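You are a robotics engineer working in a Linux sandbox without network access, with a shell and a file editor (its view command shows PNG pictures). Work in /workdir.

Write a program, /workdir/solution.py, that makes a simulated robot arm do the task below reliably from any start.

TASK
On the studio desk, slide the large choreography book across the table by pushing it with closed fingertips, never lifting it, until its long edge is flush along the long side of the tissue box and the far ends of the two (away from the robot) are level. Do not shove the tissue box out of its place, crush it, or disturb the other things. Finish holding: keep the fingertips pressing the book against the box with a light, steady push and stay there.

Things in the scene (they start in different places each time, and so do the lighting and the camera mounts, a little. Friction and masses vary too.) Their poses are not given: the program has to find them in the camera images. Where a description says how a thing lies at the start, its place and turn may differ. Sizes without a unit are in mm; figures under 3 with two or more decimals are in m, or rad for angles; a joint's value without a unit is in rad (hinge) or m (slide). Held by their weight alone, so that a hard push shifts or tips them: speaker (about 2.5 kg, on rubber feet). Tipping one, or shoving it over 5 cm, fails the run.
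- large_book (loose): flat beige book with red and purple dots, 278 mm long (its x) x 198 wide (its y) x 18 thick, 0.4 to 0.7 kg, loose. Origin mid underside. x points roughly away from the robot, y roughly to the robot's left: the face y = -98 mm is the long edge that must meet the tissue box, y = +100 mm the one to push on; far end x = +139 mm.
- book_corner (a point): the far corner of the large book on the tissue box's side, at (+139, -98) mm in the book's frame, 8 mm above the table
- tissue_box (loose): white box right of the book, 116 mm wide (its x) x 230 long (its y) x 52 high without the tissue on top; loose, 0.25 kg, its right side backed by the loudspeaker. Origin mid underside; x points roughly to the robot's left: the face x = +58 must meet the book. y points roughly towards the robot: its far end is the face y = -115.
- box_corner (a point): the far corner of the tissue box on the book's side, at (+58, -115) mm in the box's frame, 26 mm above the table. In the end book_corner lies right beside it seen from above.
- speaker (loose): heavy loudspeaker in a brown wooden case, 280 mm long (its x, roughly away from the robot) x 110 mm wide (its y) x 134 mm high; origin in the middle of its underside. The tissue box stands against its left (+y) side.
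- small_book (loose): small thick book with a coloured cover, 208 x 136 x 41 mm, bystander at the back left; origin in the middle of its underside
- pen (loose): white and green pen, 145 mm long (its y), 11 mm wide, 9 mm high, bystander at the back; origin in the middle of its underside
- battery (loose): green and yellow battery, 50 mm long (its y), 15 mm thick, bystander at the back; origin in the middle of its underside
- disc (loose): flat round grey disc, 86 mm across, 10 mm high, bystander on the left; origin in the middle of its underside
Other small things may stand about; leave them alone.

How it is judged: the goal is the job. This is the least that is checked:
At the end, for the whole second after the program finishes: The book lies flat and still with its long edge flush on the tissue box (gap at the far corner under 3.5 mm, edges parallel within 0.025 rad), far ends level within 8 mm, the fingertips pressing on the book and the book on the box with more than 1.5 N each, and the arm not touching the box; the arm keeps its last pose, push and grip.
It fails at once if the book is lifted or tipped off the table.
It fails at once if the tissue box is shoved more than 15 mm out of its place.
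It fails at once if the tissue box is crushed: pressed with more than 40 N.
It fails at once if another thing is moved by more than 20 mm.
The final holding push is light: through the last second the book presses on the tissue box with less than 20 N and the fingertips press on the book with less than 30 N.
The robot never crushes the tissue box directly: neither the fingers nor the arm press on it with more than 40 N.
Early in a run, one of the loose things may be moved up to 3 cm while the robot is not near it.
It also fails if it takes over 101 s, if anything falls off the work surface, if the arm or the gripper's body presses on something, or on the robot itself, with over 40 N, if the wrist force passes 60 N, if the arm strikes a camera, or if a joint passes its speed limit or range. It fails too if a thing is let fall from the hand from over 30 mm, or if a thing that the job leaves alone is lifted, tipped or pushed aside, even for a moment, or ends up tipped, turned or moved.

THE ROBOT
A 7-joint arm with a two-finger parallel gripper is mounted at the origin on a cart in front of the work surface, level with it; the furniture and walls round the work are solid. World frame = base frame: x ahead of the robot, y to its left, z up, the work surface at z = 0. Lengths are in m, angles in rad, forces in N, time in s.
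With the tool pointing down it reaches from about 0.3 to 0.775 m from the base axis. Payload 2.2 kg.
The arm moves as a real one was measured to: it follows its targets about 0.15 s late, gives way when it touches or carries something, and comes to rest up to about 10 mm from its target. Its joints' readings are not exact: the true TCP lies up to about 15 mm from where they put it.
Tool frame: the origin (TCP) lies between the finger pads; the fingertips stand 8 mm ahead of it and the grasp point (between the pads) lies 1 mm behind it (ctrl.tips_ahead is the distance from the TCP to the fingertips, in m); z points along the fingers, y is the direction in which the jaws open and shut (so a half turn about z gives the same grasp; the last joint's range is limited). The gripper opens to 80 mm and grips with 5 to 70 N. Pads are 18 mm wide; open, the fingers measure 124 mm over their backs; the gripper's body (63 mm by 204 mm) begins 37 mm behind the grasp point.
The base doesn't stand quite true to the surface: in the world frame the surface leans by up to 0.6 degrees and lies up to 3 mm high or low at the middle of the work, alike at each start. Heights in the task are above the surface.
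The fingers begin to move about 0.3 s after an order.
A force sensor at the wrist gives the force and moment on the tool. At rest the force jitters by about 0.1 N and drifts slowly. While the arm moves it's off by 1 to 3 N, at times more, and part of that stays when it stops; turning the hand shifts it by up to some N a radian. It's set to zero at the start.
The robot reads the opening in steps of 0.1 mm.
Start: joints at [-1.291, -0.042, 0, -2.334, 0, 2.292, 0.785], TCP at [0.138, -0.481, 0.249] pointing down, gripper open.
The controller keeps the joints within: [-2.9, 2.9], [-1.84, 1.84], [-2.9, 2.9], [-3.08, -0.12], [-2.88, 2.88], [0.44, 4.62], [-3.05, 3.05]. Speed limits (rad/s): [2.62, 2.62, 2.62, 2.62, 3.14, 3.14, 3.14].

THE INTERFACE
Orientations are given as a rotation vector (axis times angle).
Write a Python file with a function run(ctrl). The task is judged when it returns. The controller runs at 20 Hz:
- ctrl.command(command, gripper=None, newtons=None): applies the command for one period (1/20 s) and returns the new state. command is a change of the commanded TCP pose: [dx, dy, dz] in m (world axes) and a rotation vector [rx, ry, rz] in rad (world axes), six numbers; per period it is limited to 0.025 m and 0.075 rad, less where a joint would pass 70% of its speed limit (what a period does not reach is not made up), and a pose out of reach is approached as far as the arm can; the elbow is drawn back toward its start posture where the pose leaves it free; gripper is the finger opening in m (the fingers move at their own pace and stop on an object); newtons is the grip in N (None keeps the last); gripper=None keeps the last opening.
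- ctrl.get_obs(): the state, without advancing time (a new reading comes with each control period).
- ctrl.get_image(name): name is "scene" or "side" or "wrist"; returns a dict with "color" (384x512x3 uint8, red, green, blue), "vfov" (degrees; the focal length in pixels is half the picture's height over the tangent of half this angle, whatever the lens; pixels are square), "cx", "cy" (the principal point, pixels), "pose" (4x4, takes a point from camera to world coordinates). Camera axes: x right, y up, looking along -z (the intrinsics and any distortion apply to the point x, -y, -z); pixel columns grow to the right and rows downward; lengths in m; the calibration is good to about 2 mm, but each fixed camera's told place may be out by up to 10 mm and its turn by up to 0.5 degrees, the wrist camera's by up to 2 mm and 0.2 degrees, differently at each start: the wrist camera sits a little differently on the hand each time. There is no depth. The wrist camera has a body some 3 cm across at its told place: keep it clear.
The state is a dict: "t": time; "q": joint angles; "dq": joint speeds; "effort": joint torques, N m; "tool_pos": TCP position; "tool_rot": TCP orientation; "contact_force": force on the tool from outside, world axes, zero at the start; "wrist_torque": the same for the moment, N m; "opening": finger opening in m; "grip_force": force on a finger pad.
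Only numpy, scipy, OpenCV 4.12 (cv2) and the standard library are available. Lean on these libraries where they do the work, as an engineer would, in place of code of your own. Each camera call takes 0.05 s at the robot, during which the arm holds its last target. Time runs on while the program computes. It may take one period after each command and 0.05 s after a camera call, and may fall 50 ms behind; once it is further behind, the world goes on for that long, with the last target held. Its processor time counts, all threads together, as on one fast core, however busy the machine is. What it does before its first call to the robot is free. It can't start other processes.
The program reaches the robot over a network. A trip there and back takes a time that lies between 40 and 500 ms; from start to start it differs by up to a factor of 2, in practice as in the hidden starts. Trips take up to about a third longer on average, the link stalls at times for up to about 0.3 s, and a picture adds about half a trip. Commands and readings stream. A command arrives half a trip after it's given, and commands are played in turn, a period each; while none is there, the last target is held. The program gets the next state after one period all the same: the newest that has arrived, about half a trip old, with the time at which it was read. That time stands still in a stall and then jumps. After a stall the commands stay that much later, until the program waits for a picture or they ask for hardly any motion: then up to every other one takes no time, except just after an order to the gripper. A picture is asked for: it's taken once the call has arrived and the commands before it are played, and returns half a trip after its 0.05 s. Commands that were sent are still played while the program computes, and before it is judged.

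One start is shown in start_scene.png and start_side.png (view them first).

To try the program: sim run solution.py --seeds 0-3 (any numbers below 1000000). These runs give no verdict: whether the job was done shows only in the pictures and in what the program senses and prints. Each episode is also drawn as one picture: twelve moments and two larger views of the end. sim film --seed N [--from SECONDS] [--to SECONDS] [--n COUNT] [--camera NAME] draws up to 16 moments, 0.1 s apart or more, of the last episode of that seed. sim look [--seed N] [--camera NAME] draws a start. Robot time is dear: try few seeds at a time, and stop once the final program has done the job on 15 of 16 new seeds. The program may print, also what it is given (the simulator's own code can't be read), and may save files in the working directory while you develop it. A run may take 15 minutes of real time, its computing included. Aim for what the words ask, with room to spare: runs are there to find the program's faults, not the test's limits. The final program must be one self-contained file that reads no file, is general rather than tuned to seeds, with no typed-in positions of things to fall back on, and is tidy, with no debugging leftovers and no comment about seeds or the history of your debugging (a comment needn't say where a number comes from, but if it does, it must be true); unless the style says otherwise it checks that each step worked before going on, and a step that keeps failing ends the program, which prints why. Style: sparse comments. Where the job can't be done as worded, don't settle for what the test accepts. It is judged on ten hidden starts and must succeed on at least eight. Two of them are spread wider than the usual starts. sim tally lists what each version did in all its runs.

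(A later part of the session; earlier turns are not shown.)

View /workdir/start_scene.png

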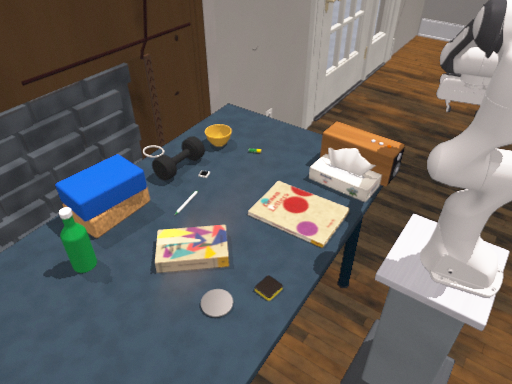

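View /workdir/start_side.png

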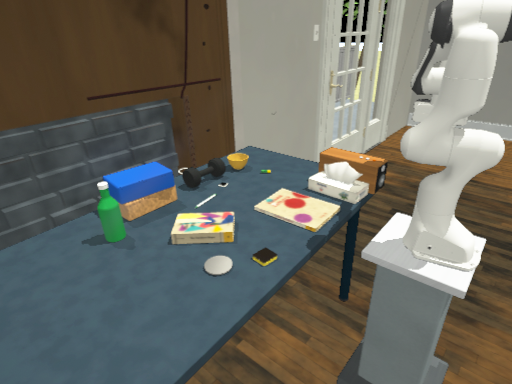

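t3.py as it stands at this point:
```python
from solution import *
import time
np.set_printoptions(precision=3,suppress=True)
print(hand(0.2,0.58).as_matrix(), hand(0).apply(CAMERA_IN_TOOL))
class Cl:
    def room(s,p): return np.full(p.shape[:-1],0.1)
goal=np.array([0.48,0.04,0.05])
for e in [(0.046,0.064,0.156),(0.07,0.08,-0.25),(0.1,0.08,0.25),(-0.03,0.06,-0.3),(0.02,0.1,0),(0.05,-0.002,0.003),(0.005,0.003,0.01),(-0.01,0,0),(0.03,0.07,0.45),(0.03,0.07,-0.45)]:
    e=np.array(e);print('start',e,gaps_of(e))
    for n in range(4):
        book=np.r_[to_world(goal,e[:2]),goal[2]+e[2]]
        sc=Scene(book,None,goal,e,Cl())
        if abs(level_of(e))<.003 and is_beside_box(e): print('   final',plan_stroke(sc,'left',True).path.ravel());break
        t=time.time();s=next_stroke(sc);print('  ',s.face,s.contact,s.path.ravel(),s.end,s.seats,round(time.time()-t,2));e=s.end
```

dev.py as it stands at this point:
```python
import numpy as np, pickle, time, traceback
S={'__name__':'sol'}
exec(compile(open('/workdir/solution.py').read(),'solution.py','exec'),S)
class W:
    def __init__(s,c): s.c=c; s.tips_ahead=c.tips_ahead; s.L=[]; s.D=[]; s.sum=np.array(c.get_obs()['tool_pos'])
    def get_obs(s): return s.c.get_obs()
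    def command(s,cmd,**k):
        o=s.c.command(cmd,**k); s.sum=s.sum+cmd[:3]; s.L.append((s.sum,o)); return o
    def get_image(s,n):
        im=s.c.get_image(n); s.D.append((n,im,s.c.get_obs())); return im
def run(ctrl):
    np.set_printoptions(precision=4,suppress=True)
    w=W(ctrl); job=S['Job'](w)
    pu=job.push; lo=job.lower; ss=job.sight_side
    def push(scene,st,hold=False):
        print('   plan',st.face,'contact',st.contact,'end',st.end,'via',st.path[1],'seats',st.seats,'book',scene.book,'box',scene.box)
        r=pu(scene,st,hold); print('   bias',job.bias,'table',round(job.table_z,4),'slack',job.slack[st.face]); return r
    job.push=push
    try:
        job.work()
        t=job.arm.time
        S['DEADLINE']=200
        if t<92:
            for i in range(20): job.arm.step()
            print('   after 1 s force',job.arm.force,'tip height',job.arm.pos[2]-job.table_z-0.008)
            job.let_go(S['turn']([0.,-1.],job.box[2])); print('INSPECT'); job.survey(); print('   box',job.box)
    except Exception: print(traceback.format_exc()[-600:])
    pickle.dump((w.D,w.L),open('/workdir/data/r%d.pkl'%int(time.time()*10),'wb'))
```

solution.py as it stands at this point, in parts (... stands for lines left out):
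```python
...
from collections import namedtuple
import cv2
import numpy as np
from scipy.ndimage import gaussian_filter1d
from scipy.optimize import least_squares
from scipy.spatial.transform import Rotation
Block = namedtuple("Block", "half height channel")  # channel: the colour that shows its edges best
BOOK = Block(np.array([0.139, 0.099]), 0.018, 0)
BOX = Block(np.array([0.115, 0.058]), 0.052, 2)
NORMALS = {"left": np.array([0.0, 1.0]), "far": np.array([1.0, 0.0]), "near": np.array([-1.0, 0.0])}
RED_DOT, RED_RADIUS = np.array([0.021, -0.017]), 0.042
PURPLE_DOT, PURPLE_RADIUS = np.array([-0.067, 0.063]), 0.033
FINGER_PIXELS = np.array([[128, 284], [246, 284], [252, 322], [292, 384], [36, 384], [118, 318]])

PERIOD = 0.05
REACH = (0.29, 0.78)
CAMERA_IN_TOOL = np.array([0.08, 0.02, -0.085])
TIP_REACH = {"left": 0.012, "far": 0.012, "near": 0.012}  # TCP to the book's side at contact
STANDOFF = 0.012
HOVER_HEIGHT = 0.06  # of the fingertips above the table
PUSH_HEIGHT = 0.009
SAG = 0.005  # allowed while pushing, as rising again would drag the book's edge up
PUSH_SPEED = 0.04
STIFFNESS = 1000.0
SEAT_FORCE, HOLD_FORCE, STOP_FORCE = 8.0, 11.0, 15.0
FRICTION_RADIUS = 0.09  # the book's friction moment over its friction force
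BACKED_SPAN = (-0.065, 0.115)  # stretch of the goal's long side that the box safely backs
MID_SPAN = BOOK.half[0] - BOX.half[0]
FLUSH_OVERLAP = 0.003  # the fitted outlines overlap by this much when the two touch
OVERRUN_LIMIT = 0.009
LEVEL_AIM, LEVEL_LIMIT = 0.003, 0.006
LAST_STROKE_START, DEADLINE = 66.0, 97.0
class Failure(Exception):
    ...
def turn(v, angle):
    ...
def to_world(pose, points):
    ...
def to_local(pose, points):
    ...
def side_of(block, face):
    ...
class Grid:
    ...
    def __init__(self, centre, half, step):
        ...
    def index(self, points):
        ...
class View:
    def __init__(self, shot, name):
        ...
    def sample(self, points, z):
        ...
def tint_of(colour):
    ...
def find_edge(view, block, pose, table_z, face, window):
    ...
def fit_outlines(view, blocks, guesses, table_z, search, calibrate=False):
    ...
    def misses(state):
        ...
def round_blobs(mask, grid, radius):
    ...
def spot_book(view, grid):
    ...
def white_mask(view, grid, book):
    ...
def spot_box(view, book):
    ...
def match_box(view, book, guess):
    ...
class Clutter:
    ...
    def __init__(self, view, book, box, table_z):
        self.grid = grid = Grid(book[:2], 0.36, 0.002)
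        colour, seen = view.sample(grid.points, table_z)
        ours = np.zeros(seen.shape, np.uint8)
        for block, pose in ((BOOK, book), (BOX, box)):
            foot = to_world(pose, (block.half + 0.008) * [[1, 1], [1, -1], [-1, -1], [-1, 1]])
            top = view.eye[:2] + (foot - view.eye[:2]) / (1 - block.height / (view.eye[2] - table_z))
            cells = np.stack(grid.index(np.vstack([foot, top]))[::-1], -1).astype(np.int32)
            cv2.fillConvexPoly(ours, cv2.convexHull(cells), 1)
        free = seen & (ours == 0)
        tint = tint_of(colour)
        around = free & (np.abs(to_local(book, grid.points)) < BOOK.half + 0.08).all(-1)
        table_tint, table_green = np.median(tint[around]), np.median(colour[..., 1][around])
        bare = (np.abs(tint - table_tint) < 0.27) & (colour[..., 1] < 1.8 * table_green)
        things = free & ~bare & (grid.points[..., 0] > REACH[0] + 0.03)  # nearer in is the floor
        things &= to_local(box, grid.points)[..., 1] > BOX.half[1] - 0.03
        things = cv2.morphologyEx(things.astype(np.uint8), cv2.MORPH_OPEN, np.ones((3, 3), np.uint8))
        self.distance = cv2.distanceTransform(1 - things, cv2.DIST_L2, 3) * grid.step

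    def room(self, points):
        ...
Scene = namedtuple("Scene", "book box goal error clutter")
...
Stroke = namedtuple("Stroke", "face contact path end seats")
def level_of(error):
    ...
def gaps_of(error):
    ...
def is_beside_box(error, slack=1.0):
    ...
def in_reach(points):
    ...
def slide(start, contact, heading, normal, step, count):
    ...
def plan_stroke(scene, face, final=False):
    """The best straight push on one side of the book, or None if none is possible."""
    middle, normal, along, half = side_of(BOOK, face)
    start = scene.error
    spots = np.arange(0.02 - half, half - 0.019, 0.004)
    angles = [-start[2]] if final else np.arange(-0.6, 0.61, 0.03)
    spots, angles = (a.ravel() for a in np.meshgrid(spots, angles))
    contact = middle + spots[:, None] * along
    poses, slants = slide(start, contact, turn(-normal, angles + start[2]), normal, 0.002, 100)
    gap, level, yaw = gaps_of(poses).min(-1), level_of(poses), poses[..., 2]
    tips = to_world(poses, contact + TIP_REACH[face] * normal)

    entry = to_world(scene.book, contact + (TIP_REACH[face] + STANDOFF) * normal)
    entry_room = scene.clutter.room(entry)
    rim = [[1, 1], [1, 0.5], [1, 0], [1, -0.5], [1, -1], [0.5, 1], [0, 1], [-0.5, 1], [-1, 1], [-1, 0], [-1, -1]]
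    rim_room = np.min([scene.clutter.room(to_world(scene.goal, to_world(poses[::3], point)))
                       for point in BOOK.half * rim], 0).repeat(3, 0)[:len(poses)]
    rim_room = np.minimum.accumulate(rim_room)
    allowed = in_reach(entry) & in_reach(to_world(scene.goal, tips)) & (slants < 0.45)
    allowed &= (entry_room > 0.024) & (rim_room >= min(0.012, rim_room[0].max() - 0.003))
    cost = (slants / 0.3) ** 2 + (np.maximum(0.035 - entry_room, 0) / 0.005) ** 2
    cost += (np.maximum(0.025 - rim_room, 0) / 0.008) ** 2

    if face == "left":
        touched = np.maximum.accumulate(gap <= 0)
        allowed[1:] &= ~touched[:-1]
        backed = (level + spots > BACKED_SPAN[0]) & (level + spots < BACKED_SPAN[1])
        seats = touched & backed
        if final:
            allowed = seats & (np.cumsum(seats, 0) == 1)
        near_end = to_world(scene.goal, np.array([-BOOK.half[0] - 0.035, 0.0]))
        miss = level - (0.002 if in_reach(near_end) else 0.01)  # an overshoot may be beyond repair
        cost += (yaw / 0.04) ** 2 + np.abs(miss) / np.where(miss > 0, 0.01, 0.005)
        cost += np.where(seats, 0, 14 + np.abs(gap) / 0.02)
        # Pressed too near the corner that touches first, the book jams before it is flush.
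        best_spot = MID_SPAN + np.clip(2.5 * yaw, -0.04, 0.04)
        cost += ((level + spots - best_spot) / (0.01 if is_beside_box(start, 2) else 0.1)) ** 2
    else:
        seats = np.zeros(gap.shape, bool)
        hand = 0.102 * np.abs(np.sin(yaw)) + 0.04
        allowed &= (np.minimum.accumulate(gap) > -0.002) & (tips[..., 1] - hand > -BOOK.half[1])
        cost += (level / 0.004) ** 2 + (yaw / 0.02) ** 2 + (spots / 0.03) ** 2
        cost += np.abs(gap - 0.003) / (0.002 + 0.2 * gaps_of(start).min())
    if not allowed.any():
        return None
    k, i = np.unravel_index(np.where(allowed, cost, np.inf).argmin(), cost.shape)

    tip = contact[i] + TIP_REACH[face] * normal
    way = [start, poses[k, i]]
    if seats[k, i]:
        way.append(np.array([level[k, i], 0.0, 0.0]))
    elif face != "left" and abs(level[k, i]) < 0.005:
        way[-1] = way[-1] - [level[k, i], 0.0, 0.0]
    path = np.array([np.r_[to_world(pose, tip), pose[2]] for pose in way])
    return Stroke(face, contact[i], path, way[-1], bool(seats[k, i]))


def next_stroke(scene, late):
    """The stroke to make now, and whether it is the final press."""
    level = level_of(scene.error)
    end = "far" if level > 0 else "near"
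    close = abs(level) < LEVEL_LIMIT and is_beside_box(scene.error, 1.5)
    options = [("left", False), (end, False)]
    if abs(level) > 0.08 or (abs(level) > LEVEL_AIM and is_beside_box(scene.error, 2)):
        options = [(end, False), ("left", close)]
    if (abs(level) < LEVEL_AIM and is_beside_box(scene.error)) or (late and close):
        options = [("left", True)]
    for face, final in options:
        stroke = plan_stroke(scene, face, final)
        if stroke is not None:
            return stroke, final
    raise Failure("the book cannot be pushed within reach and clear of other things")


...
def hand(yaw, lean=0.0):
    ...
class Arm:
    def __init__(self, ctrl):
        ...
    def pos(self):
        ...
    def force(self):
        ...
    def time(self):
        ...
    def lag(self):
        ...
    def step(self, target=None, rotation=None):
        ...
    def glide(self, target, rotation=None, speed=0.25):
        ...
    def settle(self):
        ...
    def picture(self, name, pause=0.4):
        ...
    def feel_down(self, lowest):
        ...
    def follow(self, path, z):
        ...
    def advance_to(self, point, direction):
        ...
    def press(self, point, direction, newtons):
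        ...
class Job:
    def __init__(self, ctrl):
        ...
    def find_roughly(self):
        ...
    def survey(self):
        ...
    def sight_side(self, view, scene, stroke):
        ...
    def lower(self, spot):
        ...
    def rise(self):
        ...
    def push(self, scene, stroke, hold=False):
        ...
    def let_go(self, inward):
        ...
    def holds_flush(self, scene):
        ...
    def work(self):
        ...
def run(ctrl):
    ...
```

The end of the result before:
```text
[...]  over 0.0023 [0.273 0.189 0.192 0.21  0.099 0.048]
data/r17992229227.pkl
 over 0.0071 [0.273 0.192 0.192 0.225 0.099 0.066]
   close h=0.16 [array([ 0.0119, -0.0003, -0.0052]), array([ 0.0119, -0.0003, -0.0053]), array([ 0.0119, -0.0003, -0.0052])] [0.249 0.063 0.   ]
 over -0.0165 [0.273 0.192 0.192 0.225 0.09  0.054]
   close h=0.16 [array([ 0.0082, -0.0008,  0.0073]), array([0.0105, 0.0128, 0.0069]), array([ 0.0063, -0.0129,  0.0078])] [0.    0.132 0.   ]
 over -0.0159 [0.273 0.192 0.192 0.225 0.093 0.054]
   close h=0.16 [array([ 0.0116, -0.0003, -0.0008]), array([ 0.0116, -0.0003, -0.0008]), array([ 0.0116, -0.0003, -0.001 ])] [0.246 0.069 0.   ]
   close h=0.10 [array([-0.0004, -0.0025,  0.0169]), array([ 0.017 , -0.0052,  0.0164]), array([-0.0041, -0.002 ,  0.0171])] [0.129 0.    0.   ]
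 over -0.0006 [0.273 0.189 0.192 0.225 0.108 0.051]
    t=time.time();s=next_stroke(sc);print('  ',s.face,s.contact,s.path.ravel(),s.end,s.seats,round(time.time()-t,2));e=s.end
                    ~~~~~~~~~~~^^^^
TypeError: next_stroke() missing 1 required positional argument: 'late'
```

```bash
cd /workdir; sim run dev.py --seeds 7-10
```

```text
seed 7: ran (54.63 s, 0.78 s of it while the program computed)
  peaks (forces smoothed over 0.04 s; joint_speed as a share of its limit): {'wrist_N': 11.04, 'joint_speed': 0.4}
  printed:
      5.2 s  level +55.1 mm, gaps 100.6 / 80.1 mm, angle -0.096 rad
       plan left contact [0.029 0.099] end [0.026 0.    0.   ] via [ 0.0552  0.1102 -0.0007] seats True book [ 0.5034  0.2017 -0.1797] box [ 0.4421 -0.0357 -0.0838]
     18.9 s  pushed the left side with 7.2 N, +0.8 mm past the planned end
       bias [0.0111 0.0023] table 0.0054 slack 0.0
     22.4 s  level +23.1 mm, gaps 0.2 / 0.6 mm, angle +0.002 rad
       plan far contact [ 0.139 -0.015] end [ 0.      0.0028 -0.0002] via [ 0.151  -0.0122 -0.0002] seats False book [ 0.4544  0.1194 -0.0937] box [ 0.4408 -0.0344 -0.0957]
     32.6 s  pushed the far side with 1.7 N, -0.2 mm past the planned end
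       bias [0.01   0.0024] table 0.0067 slack 0.0
     35.9 s  level -1.6 mm, gaps 3.7 / 1.0 mm, angle -0.012 rad
       plan left contact [-0.003  0.099] end [-0.0015  0.      0.    ] via [-0.0021  0.1117 -0.0116] seats True book [ 0.4333  0.1235 -0.1042] box [ 0.4431 -0.0347 -0.0925]
     47.3 s  pushed the left side with 10.3 N, +2.1 mm past the planned end
       bias [0.0101 0.0023] table 0.004 slack 0.0
     48.5 s  holding with 10.3 to 10.6 N, angle +0.007 rad
    done: the book is held against the box
       after 1 s force [-1.0146 10.9303  0.1392] tip height 0.006105016648651254
    INSPECT
     53.0 s  level -1.4 mm, gaps 0.1 / 0.3 mm, angle +0.001 rad
       box [ 0.4435 -0.036  -0.0841]
seed 8: ran (56.21 s, 0.77 s of it while the program computed)
  peaks (forces smoothed over 0.04 s; joint_speed as a share of its limit): {'wrist_N': 18.58, 'joint_speed': 0.44}
  printed:
      5.6 s  level +18.8 mm, gaps 100.6 / 76.2 mm, angle -0.106 rad
       plan left contact [0.005 0.099] end [0.0116 0.     0.    ] via [ 0.0169  0.1108 -0.0016] seats True book [ 0.4313  0.1097 -0.0243] box [ 0.4449 -0.1323  0.0814]
     19.3 s  pushed the left side with 8.0 N, +0.1 mm past the planned end
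       bias [0.0081 0.0028] table 0.0038 slack 0.0
     22.8 s  level +6.9 mm, gaps 1.0 / 0.6 mm, angle -0.002 rad
       plan far contact [ 0.139 -0.007] end [-0.      0.0014  0.0001] via [ 0.151  -0.0056  0.0001] seats False book [0.4174 0.0224 0.0698] box [ 0.4454 -0.1309  0.0713]
     33.3 s  pushed the far side with 1.6 N, -0.1 mm past the planned end
       bias [0.0057 0.0026] table 0.0064 slack 0.0
     36.6 s  level -2.2 mm, gaps 1.6 / 1.0 mm, angle -0.003 rad
       plan left contact [0.017 0.099] end [-0.0026  0.      0.    ] via [ 0.0154  0.1103 -0.0044] seats True book [0.4074 0.023  0.0689] box [ 0.4444 -0.1301  0.0714]
     48.6 s  pushed the left side with 10.7 N, +1.3 mm past the planned end
       bias [0.0091 0.0002] table 0.0038 slack 0.0
     50.0 s  holding with 11.1 to 11.4 N, angle +0.008 rad
    done: the book is held against the box
       after 1 s force [-2.3696 11.2141  0.4633] tip height 0.006001680568959588
    INSPECT
     54.6 s  level -2.4 mm, gaps 0.5 / 0.4 mm, angle -0.001 rad
       box [ 0.4441 -0.132   0.0811]
seed 9: ran (55.68 s, 0.78 s of it while the program computed)
  peaks (forces smoothed over 0.04 s; joint_speed as a share of its limit): {'wrist_N': 10.6, 'joint_speed': 0.37}
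  printed:
      5.4 s  level +49.1 mm, gaps 81.9 / 86.1 mm, angle +0.018 rad
       plan left contact [0.041 0.099] end [0.0141 0.     0.    ] via [ 0.0557  0.1095 -0.0028] seats True book [0.4952 0.1966 0.0621] box [ 0.4823 -0.0426  0.0437]
     19.3 s  pushed the left side with 7.5 N, +1.4 mm past the planned end
       bias [0.0084 0.0028] table 0.005 slack 0.0
     22.8 s  level +9.3 mm, gaps -0.3 / 0.7 mm, angle +0.005 rad
       plan far contact [ 0.139 -0.011] end [-0.0001  0.001   0.0006] via [ 0.1509 -0.0099  0.0006] seats False book [0.4599 0.1108 0.0336] box [ 0.4795 -0.0429  0.0289]
     33.1 s  pushed the far side with 1.6 N, -0.0 mm past the planned end
       bias [0.0091 0.0029] table 0.0067 slack 0.0
     36.5 s  level -0.3 mm, gaps 1.0 / 0.3 mm, angle -0.003 rad
       plan left contact [0.013 0.099] end [-0.0006  0.      0.    ] via [ 0.0134  0.1097 -0.0044] seats True book [0.4525 0.1108 0.0301] box [ 0.4816 -0.043   0.033 ]
     48.2 s  pushed the left side with 10.3 N, +2.3 mm past the planned end
       bias [0.0095 0.0037] table 0.0043 slack 0.0
     49.5 s  holding with 10.2 to 10.5 N, angle +0.007 rad
    done: the book is held against the box
       after 1 s force [-1.7957 10.4695  0.2942] tip height 0.006071003754650799
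    INSPECT
     54.0 s  level -0.0 mm, gaps 0.5 / 0.5 mm, angle +0.000 rad
       box [ 0.4838 -0.0428  0.0437]
seed 10: ran (52.59 s, 0.74 s of it while the program computed)
  peaks (forces smoothed over 0.04 s; joint_speed as a share of its limit): {'wrist_N': 13.75, 'joint_speed': 0.41}
  printed:
      5.1 s  level +40.9 mm, gaps 121.3 / 105.4 mm, angle -0.069 rad
       plan left contact [0.025 0.099] end [0.0097 0.     0.    ] via [0.0331 0.1104 0.0078] seats True book [ 0.4867  0.0199 -0.1761] box [ 0.4343 -0.2419 -0.1072]
     19.0 s  pushed the left side with 7.3 N, +1.2 mm past the planned end
       bias [0.0092 0.001 ] table 0.0053 slack 0.0
     22.3 s  level +6.5 mm, gaps 0.3 / 0.3 mm, angle +0.000 rad
       plan far contact [ 0.139 -0.007] end [-0.      0.0006  0.0004] via [ 0.151  -0.0063  0.0004] seats False book [ 0.4371 -0.0845 -0.1159] box [ 0.4366 -0.2398 -0.1159]
     31.5 s  pushed the far side with 1.6 N, -0.1 mm past the planned end
       bias [0.0054 0.0014] table 0.0077 slack 0.0
     34.7 s  level -2.3 mm, gaps 1.1 / 0.6 mm, angle -0.002 rad
       plan left contact [0.017 0.099] end [-0.0027  0.      0.    ] via [ 0.0152  0.1099 -0.0042] seats True book [ 0.4269 -0.083  -0.1172] box [ 0.435  -0.2399 -0.1149]
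     45.4 s  pushed the left side with 11.0 N, +1.4 mm past the planned end
       bias [ 0.0079 -0.0016] table 0.0047 slack 0.0
     46.5 s  holding with 11.4 to 11.7 N, angle +0.007 rad
    done: the book is held against the box
       after 1 s force [-0.0869 11.8633  0.539 ] tip height 0.006018728145115483
    INSPECT
     51.0 s  level -2.7 mm, gaps 0.5 / 0.2 mm, angle -0.001 rad
       box [ 0.4338 -0.2408 -0.1067]
seed 7 drawn, picture: /workdir/pics/film_12_7.png
seed 8 drawn, picture: /workdir/pics/film_12_8.png
seed 9 drawn, picture: /workdir/pics/film_12_9.png
seed 10 drawn, picture: /workdir/pics/film_12_10.png
4 run
```

```bash
cd /workdir; python3 - <<'E'
s=open('solution.py').read()
def rep(a,b):
    global s
    assert s.count(a)==1,(s.count(a),a)
    s=s.replace(a,b)
rep('{"left": 0.012, "far": 0.012, "near": 0.012}','{"left": 0.011, "far": 0.0135, "near": 0.0135}')
rep("(0.002 if in_reach(near_end) else 0.01)","(0.005 if in_reach(near_end) else 0.012)")
rep("        bare = (np.abs(tint - table_tint) < 0.27) & (colour[..., 1] < 1.8 * table_green)\n","        bare = (np.abs(tint - table_tint) < 0.27) & (colour[..., 1] < 1.8 * table_green)\n        bare &= colour[..., 1] < 1.2 * colour[..., 2]\n")
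open('solution.py','w').write(s)
E
cat > t6.py <<'E'
from solution import *
import pickle,glob,time
np.set_printoptions(precision=3,suppress=True,linewidth=200)
out=[]
for f in sorted(glob.glob('data/r*')):
    D,L=pickle.load(open(f,'rb'))
    v=View(D[0][1],'scene'); b0=spot_book(v,Grid(np.array([.55,0]),.6,.004)); x0=spot_box(v,b0)
    v=View(D[1][1],'wrist')
    b=spot_book(v,Grid(b0[:2],0.3,0.003)); (b,),z,m=fit_outlines(v,[BOOK],[b],0,.016,True)
    (b,x),z,m=fit_outlines(v,[BOOK,BOX],[b,match_box(v,b,x0)],z,.01,True)
    print(b-b0,x-x0)
    c=Clutter(v,b,x,z);col,_=v.sample(c.grid.points,z); col[c.distance==0]=(255,0,255); out.append(col[::-1,::-1,::-1].astype(np.uint8))
cv2.imwrite('m.png',np.vstack([np.hstack(out[i:i+3]) for i in (0,3,6)]))
E
python3 t6.py
cat > t3.py <<'E'
import solution as S
from solution import *
from collections import Counter
np.set_printoptions(precision=3,suppress=True)
class Cl:
    def room(s,p): return np.full(p.shape[:-1],0.1)
rng=np.random.default_rng(0);C=Counter()
for trial in range(120):
    goal=np.array([rng.uniform(.39,.55),rng.uniform(-.12,.16),rng.uniform(-.25,.25)])
    e=np.array([rng.uniform(-.04,.11),rng.uniform(.04,.15),rng.uniform(-.45,.45)])
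    if gaps_of(e).min()<.01 or to_world(goal,e[:2])[0]<.4: continue
    e0=e.copy();seq=[]
    for n in range(7):
        sc=Scene(np.r_[to_world(goal,e[:2]),goal[2]+e[2]],None,goal,e,Cl())
        try: s,fin=next_stroke(sc,n>=4)
        except Failure: seq.append('FAIL');break
        if fin: seq.append('final');break
        seq.append(s.face+('' if s.seats or s.face!='left' else '*'))
        L=np.linalg.norm(s.path[-1,:2]-s.path[0,:2])
        e=s.end+([-.004*min(L/.08,1)+rng.normal()*.03*L,0,0] if s.seats else rng.normal(size=3)*[.001,.03*L,.25*L])
        e[1]-=min(0,gaps_of(e).min())
    C[tuple(seq)]+=1
    if seq[-1]!='final' or len(seq)>4: print(goal,e0,seq,e)
for k in C.most_common(): print(k)
E
python3 t3.py
```

View /workdir/m.png

```text
[ 0.01  -0.027  0.001] [ 0.011 -0.032 -0.127]
[-0.003 -0.005  0.013] [-0.007  0.003  0.137]
[ 0.013 -0.014  0.015] [ 0.01  -0.008 -0.084]
[-0.013 -0.006  0.014] [-0.016  0.002  0.112]
[ 0.005 -0.006  0.005] [ 0.006 -0.005 -0.146]
[ 0.    -0.011  0.016] [ 0.003 -0.009 -0.107]
[ 0.013 -0.014  0.015] [ 0.01  -0.008 -0.084]
[ 0.009 -0.015  0.007] [ 0.007 -0.009  0.044]
[-0.011  0.004  0.011] [-0.014  0.013  0.081]
[ 0.547  0.116 -0.038] [0.107 0.147 0.003] ['left', 'left', 'left', 'left', 'left', 'left', 'left'] [0.084 0.    0.   ]
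[0.447 0.086 0.046] [-0.009  0.107 -0.437] ['left', 'near', 'near', 'near', 'final'] [ 0.     0.    -0.002]
[ 0.535  0.091 -0.002] [0.087 0.04  0.149] ['left', 'left', 'left', 'left', 'left', 'left', 'left'] [0.099 0.    0.   ]
(('left', 'far', 'final'), 53)
(('left', 'final'), 27)
(('far', 'left', 'final'), 8)
(('far', 'left', 'far', 'final'), 8)
(('left', 'near', 'final'), 5)
(('left', 'left', 'left', 'left', 'left', 'left', 'left'), 2)
(('left*', 'near', 'final'), 1)
(('left*', 'far', 'final'), 1)
(('left', 'near', 'near', 'near', 'final'), 1)
(('left', 'far', 'near', 'final'), 1)
```

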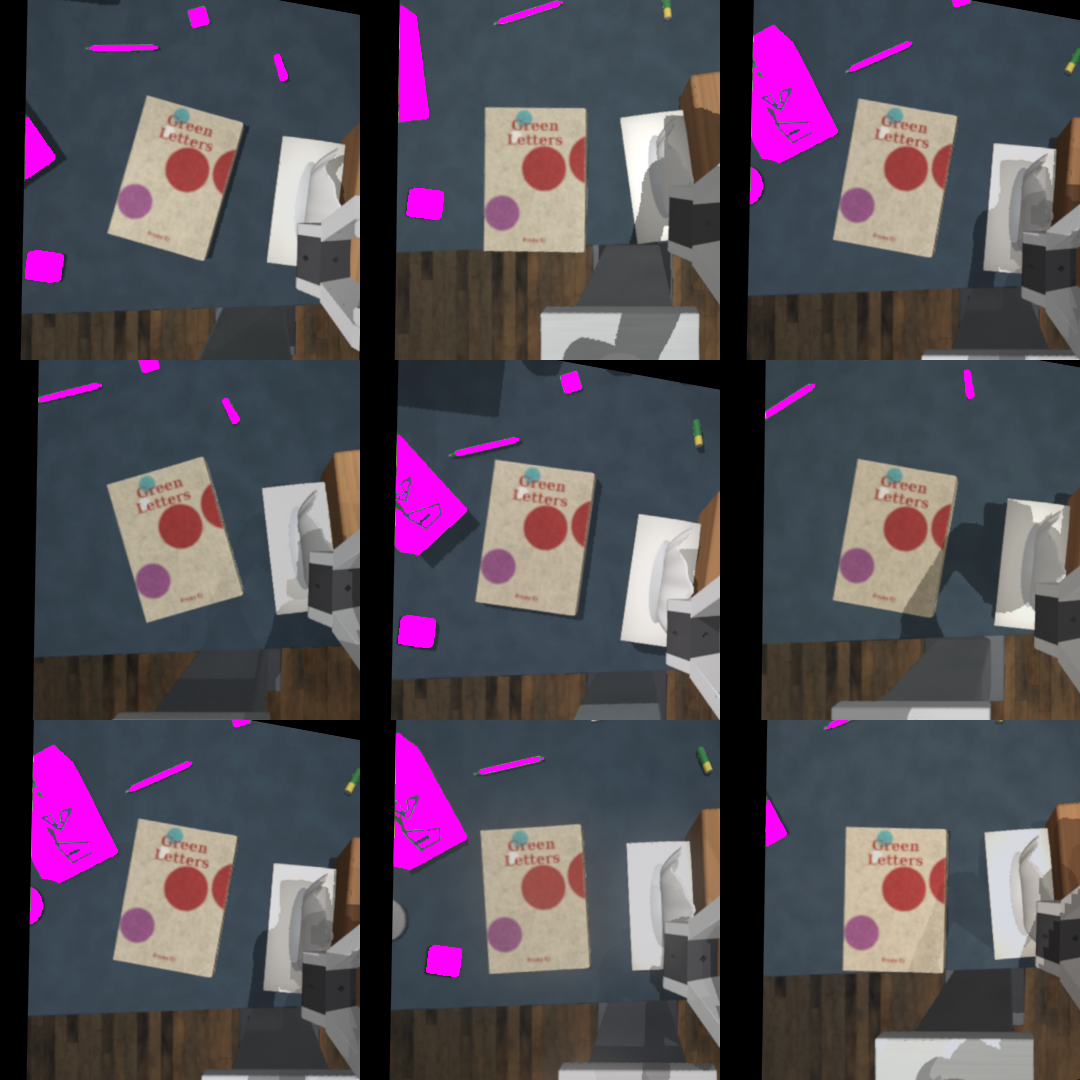

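```bash
cd /workdir; python3 - <<'E'
s=open('solution.py').read()
def rep(a,b):
    global s
    assert s.count(a)==1,(s.count(a),a)
    s=s.replace(a,b)
rep("np.median(colour[..., 1][around])","np.percentile(colour[..., 1][around], 80)")
rep("1.8 * table_green","1.5 * table_green")
rep("        # Pressed too near",'''        far_end = to_world(scene.goal, to_world(poses, np.array([BOOK.half[0] + 0.035, 0.0])))
        cost += np.maximum(np.linalg.norm(far_end, axis=-1) - REACH[1], 0) / 0.001
        # Pressed too near''')
rep('''    if abs(level) > 0.08 or (abs(level) > LEVEL_AIM and is_beside_box(scene.error, 2)):
        options = [(end, False), ("left", close)]
''','''    if abs(level) > 0.08 or (abs(level) > LEVEL_AIM and is_beside_box(scene.error, 2)):
        options = [(end, False)]
        if close or not is_beside_box(scene.error):
            options.append(("left", close))
''')
open('solution.py','w').write(s)
d=open('dev.py').read()
for name,code in (('devA','''
            b=sc.book+[0,-0.03,0]; e=np.r_[S['to_local'](sc.goal,b[:2]),sc.error[2]]; return sc._replace(book=b,error=e)'''),('devB','''
            g=sc.goal+[-0.03,0,0]; e=np.r_[S['to_local'](g,sc.book[:2]),sc.error[2]]; return sc._replace(goal=g,error=e)''')):
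    open(name+'.py','w').write(d.replace("    job.push=push\n","""    job.push=push
    sv=job.survey; n=[0]
    def survey():
        sc=sv(); n[0]+=1
        if n[0]==1:"""+code+"""
        return sc
    job.survey=survey
"""))
E
python3 t3.py; python3 t6.py >/dev/null; sim run devA.py --seeds 12; sim run devB.py --seeds 14
```

View /workdir/m.png

```text
[ 0.547  0.116 -0.038] [0.107 0.147 0.003] ['left', 'FAIL'] [0.08 0.   0.  ]
[0.447 0.086 0.046] [-0.009  0.107 -0.437] ['left', 'near', 'near', 'near', 'final'] [ 0.     0.    -0.002]
(('left', 'far', 'final'), 52)
(('left', 'final'), 27)
(('far', 'left', 'final'), 9)
(('far', 'left', 'far', 'final'), 8)
(('left', 'near', 'final'), 5)
(('left*', 'far', 'final'), 2)
(('left*', 'near', 'final'), 1)
(('left', 'FAIL'), 1)
(('left', 'near', 'near', 'near', 'final'), 1)
(('left', 'far', 'near', 'final'), 1)
seed 12: ran (62.14 s, 1.04 s of it while the program computed)
  peaks (forces smoothed over 0.04 s; joint_speed as a share of its limit): {'wrist_N': 14.74, 'joint_speed': 0.41}
  printed:
      5.3 s  level +69.4 mm, gaps 104.3 / 108.1 mm, angle +0.018 rad
       plan left contact [0.041 0.099] end [0.0405 0.     0.    ] via [ 0.0817  0.1086 -0.0009] seats True book [ 0.4794  0.0128 -0.0816] box [ 0.41   -0.2124 -0.0995]
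    the book is not where it was seen; looking again
       bias [0. 0.] table 0.0061 slack 0.0
     12.2 s  level +69.5 mm, gaps 105.0 / 108.8 mm, angle +0.018 rad
       plan left contact [0.045 0.099] end [0.0229 0.     0.    ] via [0.0654 0.1116 0.0123] seats True book [ 0.4799  0.0446 -0.082 ] box [ 0.4103 -0.2112 -0.1001]
     26.0 s  pushed the left side with 6.6 N, +0.6 mm past the planned end
       bias [0.0113 0.0002] table 0.0053 slack 0.0
     29.8 s  level +17.7 mm, gaps 0.4 / -0.1 mm, angle -0.002 rad
       plan far contact [ 0.139 -0.019] end [ 0.0001  0.0028 -0.0008] via [ 0.1526 -0.0163 -0.0008] seats False book [ 0.4229 -0.0584 -0.1121] box [ 0.412  -0.2123 -0.11  ]
     40.4 s  pushed the far side with 1.3 N, -0.2 mm past the planned end
       bias [0.0069 0.0007] table 0.0074 slack 0.0
     43.7 s  level -0.4 mm, gaps 4.2 / 2.5 mm, angle -0.007 rad
       plan left contact [0.005 0.099] end [-0.0007  0.      0.    ] via [ 0.0061  0.1095 -0.0084] seats True book [ 0.4076 -0.0519 -0.1168] box [ 0.414  -0.211  -0.1098]
     54.6 s  pushed the left side with 10.1 N, +1.0 mm past the planned end
       bias [ 0.0083 -0.0001] table 0.0041 slack 0.0
     55.9 s  holding with 10.1 to 10.4 N, angle +0.009 rad
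    done: the book is held against the box
       after 1 s force [-0.4606 10.6492  0.5768] tip height 0.00598605937904359
    INSPECT
     60.5 s  level -0.9 mm, gaps -0.1 / 0.5 mm, angle +0.002 rad
       box [ 0.4137 -0.2126 -0.1016]
seed 12 drawn, picture: /workdir/pics/film_13_12.png
1 run
seed 14: ran (57.83 s, 0.72 s of it while the program computed)
  peaks (forces smoothed over 0.04 s; joint_speed as a share of its limit): {'wrist_N': 13.4, 'joint_speed': 0.52}
  printed:
      5.4 s  level +38.6 mm, gaps 119.2 / 88.0 mm, angle -0.138 rad
       plan left contact [0.033 0.099] end [0.0297 0.     0.    ] via [0.0626 0.1086 0.0005] seats True book [ 0.5572  0.0403 -0.0643] box [ 0.5465 -0.216   0.0737]
     19.8 s  pushed the left side with 7.3 N, +1.2 mm past the planned end
       bias [0.0099 0.0004] table 0.0061 slack 0.0
     23.5 s  level -5.4 mm, gaps 1.2 / 0.1 mm, angle -0.005 rad
       plan near contact [-0.139 -0.007] end [ 0.      0.0008 -0.0004] via [-0.1525 -0.0061 -0.0004] seats False book [ 0.506  -0.0621  0.0606] box [ 0.545  -0.2147  0.0652]
     35.4 s  pushed the near side with 1.7 N, -0.7 mm past the planned end
       bias [0.0088 0.0003] table 0.0041 slack 0.0
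     38.9 s  level +1.1 mm, gaps 1.9 / 0.5 mm, angle -0.006 rad
       plan left contact [0.005 0.099] end [0.001 0.    0.   ] via [ 0.0074  0.1093 -0.0068] seats True book [ 0.5119 -0.0614  0.0605] box [ 0.5445 -0.2149  0.0667]
     50.1 s  pushed the left side with 10.4 N, -0.1 mm past the planned end
       bias [ 0.012 -0.001] table 0.0054 slack 0.0
     51.5 s  holding with 10.4 to 10.7 N, angle +0.009 rad
    done: the book is held against the box
       after 1 s force [-0.9933 10.6268  0.6904] tip height 0.0059630595845584
    INSPECT
     56.2 s  level +1.2 mm, gaps 0.3 / 0.4 mm, angle +0.000 rad
       box [ 0.5462 -0.2157  0.0729]
seed 14 drawn, picture: /workdir/pics/film_14_14.png
1 run
```

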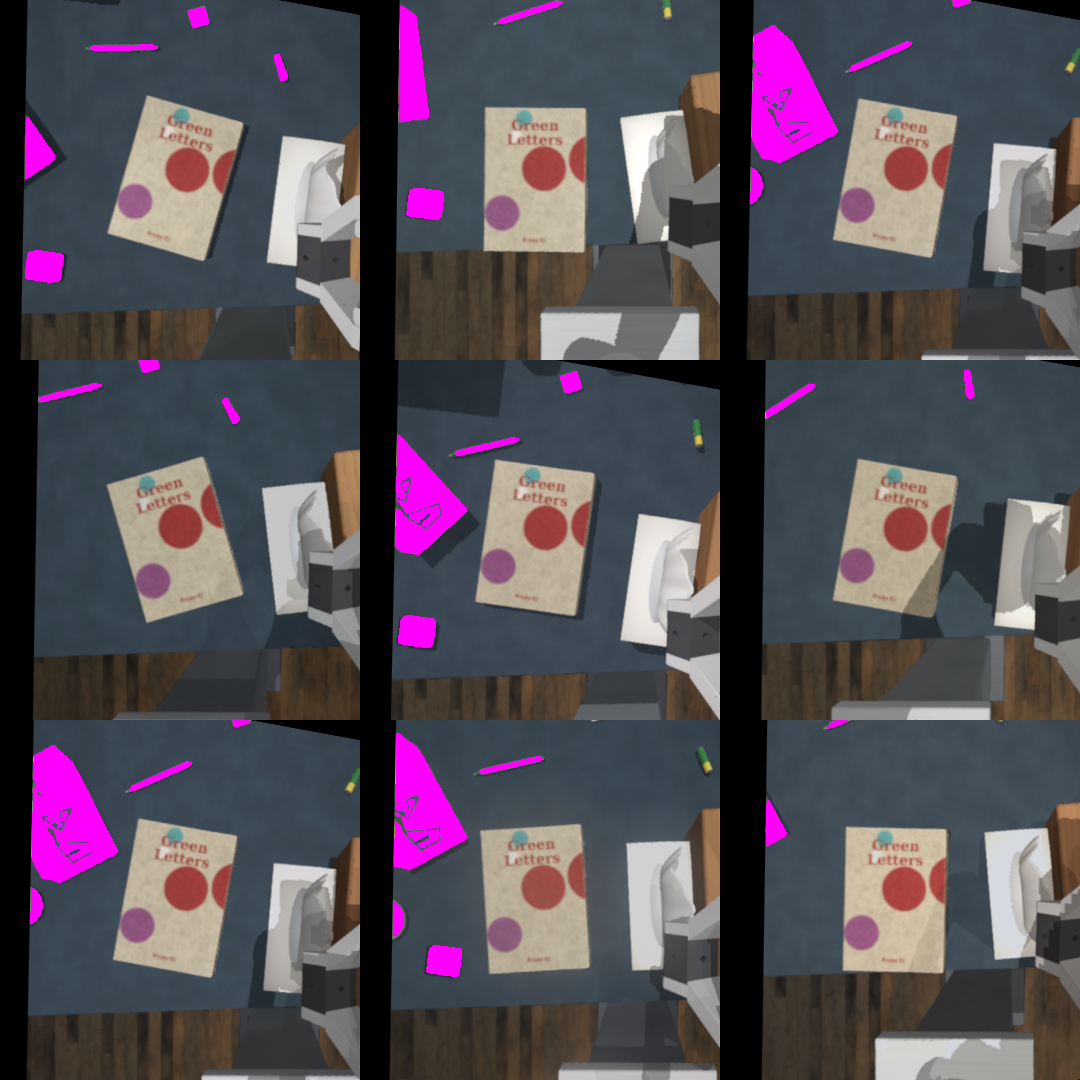

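```bash
cd /workdir; cat > t7.py <<'E'
from solution import *
import pickle,glob
np.set_printoptions(precision=1,suppress=True,linewidth=200)
for f in sorted(glob.glob('data/r*'))[5:]:
    D,L=pickle.load(open(f,'rb')); ref=None; print(f)
    for n,im,o in D:
        if n!='wrist' or im['pose'][2,3]<.4: continue
        v=View(im,n); b=spot_book(v,Grid(np.array([.5,.05]),0.3,0.003)); (b,),z,m=fit_outlines(v,[BOOK],[b],0,.016,True)
        (b,x),z,m=fit_outlines(v,[BOOK,BOX],[b,match_box(v,b,b+[0,-.24,0])],z,.01,True)
        g=Grid(np.array([.2,.15]),.3,.001); col,seen=v.sample(to_world(x,g.points),z+.005)
        mask=((col[...,0]>130)&seen&(g.points[...,0]>.2)).astype(np.uint8)
        k,_,st,c=cv2.connectedComponentsWithStats(mask)
        P=np.array([c[i] for i in range(1,k) if 150<st[i,4]<2500]).reshape(-1,2)
        if ref is None: ref=P
        print('  yaw %.4f'%x[2],'bystander shift in box frame, mm:',[P[np.linalg.norm(P-r,axis=1).argmin()]-r for r in ref if len(P)], 'q7 %.3f dq7 %.3f'%(o['q'][6],o['dq'][6]))
E
python3 t7.py
```

```text
data/r17992230504.pkl
  yaw -0.1074 bystander shift in box frame, mm: [array([0., 0.]), array([0., 0.])] q7 -1.507 dq7 -0.001
  yaw -0.1158 bystander shift in box frame, mm: [array([ 2.7, -1. ]), array([ 4. , -2.3])] q7 -1.414 dq7 -0.003
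  yaw -0.1147 bystander shift in box frame, mm: [array([ 1.9, -1.7]), array([ 2.3, -3.3])] q7 -1.413 dq7 0.000
  yaw -0.1067 bystander shift in box frame, mm: [array([ 0. , -1.7]), array([-0.5, -1.6])] q7 -1.404 dq7 -0.004
data/r17992230538.pkl
  yaw -0.0840 bystander shift in box frame, mm: [array([0., 0.]), array([0., 0.]), array([0., 0.]), array([0., 0.])] q7 -1.185 dq7 -0.000
  yaw -0.0959 bystander shift in box frame, mm: [array([-144.8,   69.5]), array([ 2. , -4.7]), array([ 3.4, -1.3]), array([2.6, 4.1])] q7 -1.051 dq7 0.000
  yaw -0.0925 bystander shift in box frame, mm: [array([-144.7,   71.4]), array([ 2.1, -2.9]), array([ 2.1, -0.3]), array([2.1, 7. ])] q7 -1.082 dq7 0.000
  yaw -0.0842 bystander shift in box frame, mm: [array([-146.4,   73.1]), array([ 0.4, -1.2]), array([ 0.6, -2.1]), array([-0.7,  7. ])] q7 -1.023 dq7 -0.005
data/r17992230548.pkl
  yaw 0.0435 bystander shift in box frame, mm: [array([0., 0.]), array([0., 0.]), array([0., 0.]), array([0., 0.]), array([0., 0.])] q7 -1.188 dq7 -0.000
  yaw 0.0294 bystander shift in box frame, mm: [array([ 1.8, -4.4]), array([  5.9, -43. ]), array([3.5, 0. ]), array([ 2.4, -5.8]), array([ 3.7, -4.5])] q7 -1.192 dq7 -0.000
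  yaw 0.0329 bystander shift in box frame, mm: [array([ 1.3, -3.5]), array([  5.4, -42.1]), array([2.2, 0.3]), array([ 1.9, -4.2]), array([ 2.5, -3.4])] q7 -1.203 dq7 -0.000
  yaw 0.0437 bystander shift in box frame, mm: [array([ 0.8, -1.4]), array([  4.9, -40. ]), array([ 0.5, -1. ]), array([ 1. , -0.8]), array([-0.2, -2. ])] q7 -1.178 dq7 -0.004
data/r17992230567.pkl
  yaw 0.0815 bystander shift in box frame, mm: [array([0., 0.]), array([0., 0.]), array([0., 0.])] q7 -1.366 dq7 -0.000
  yaw 0.0714 bystander shift in box frame, mm: [array([ 2.7, -1.2]), array([ 3.7, -3.9]), array([ 5.5, -7.2])] q7 -1.372 dq7 -0.010
  yaw 0.0717 bystander shift in box frame, mm: [array([ 2.7, -2. ]), array([ 3.2, -4.5]), array([ 5.4, -8. ])] q7 -1.390 dq7 -0.000
  yaw 0.0811 bystander shift in box frame, mm: [array([ 0.4, -2.9]), array([ 0. , -2.7]), array([ 2.3, -7.1])] q7 -1.359 dq7 -0.002
data/r17992232224.pkl
  yaw -0.0996 bystander shift in box frame, mm: [array([0., 0.]), array([0., 0.])] q7 -1.511 dq7 -0.000
  yaw -0.1001 bystander shift in box frame, mm: [array([0.4, 0.1]), array([0.8, 2.6])] q7 -1.391 dq7 -0.002
  yaw -0.1100 bystander shift in box frame, mm: [array([ 2.9, -1.5]), array([ 4.6, -1.5])] q7 -1.381 dq7 -0.002
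  yaw -0.1097 bystander shift in box frame, mm: [array([ 3.2, -0.5]), array([6.3, 0.8])] q7 -1.398 dq7 0.001
  yaw -0.1015 bystander shift in box frame, mm: [array([ 1.1, -1.4]), array([2.2, 1.1])] q7 -1.363 dq7 -0.004
data/r17992232754.pkl
  yaw 0.0736 bystander shift in box frame, mm: [array([0., 0.]), array([0., 0.]), array([0., 0.]), array([0., 0.])] q7 -1.331 dq7 -0.001
  yaw 0.0652 bystander shift in box frame, mm: [array([ 2.1, -1.5]), array([ 1.1, -3.7]), array([ 1.6, -3.5]), array([ 2.4, -5.5])] q7 -1.427 dq7 0.000
  yaw 0.0668 bystander shift in box frame, mm: [array([ 1.6, -1.4]), array([ 0.6, -3.5]), array([ 0.8, -3.6]), array([ 1.2, -4. ])] q7 -1.436 dq7 -0.000
  yaw 0.0727 bystander shift in box frame, mm: [array([ 0.8, -1.1]), array([ 0.4, -0.7]), array([ 0.5, -1.1]), array([ 0.6, -5.9])] q7 -1.423 dq7 0.000
```

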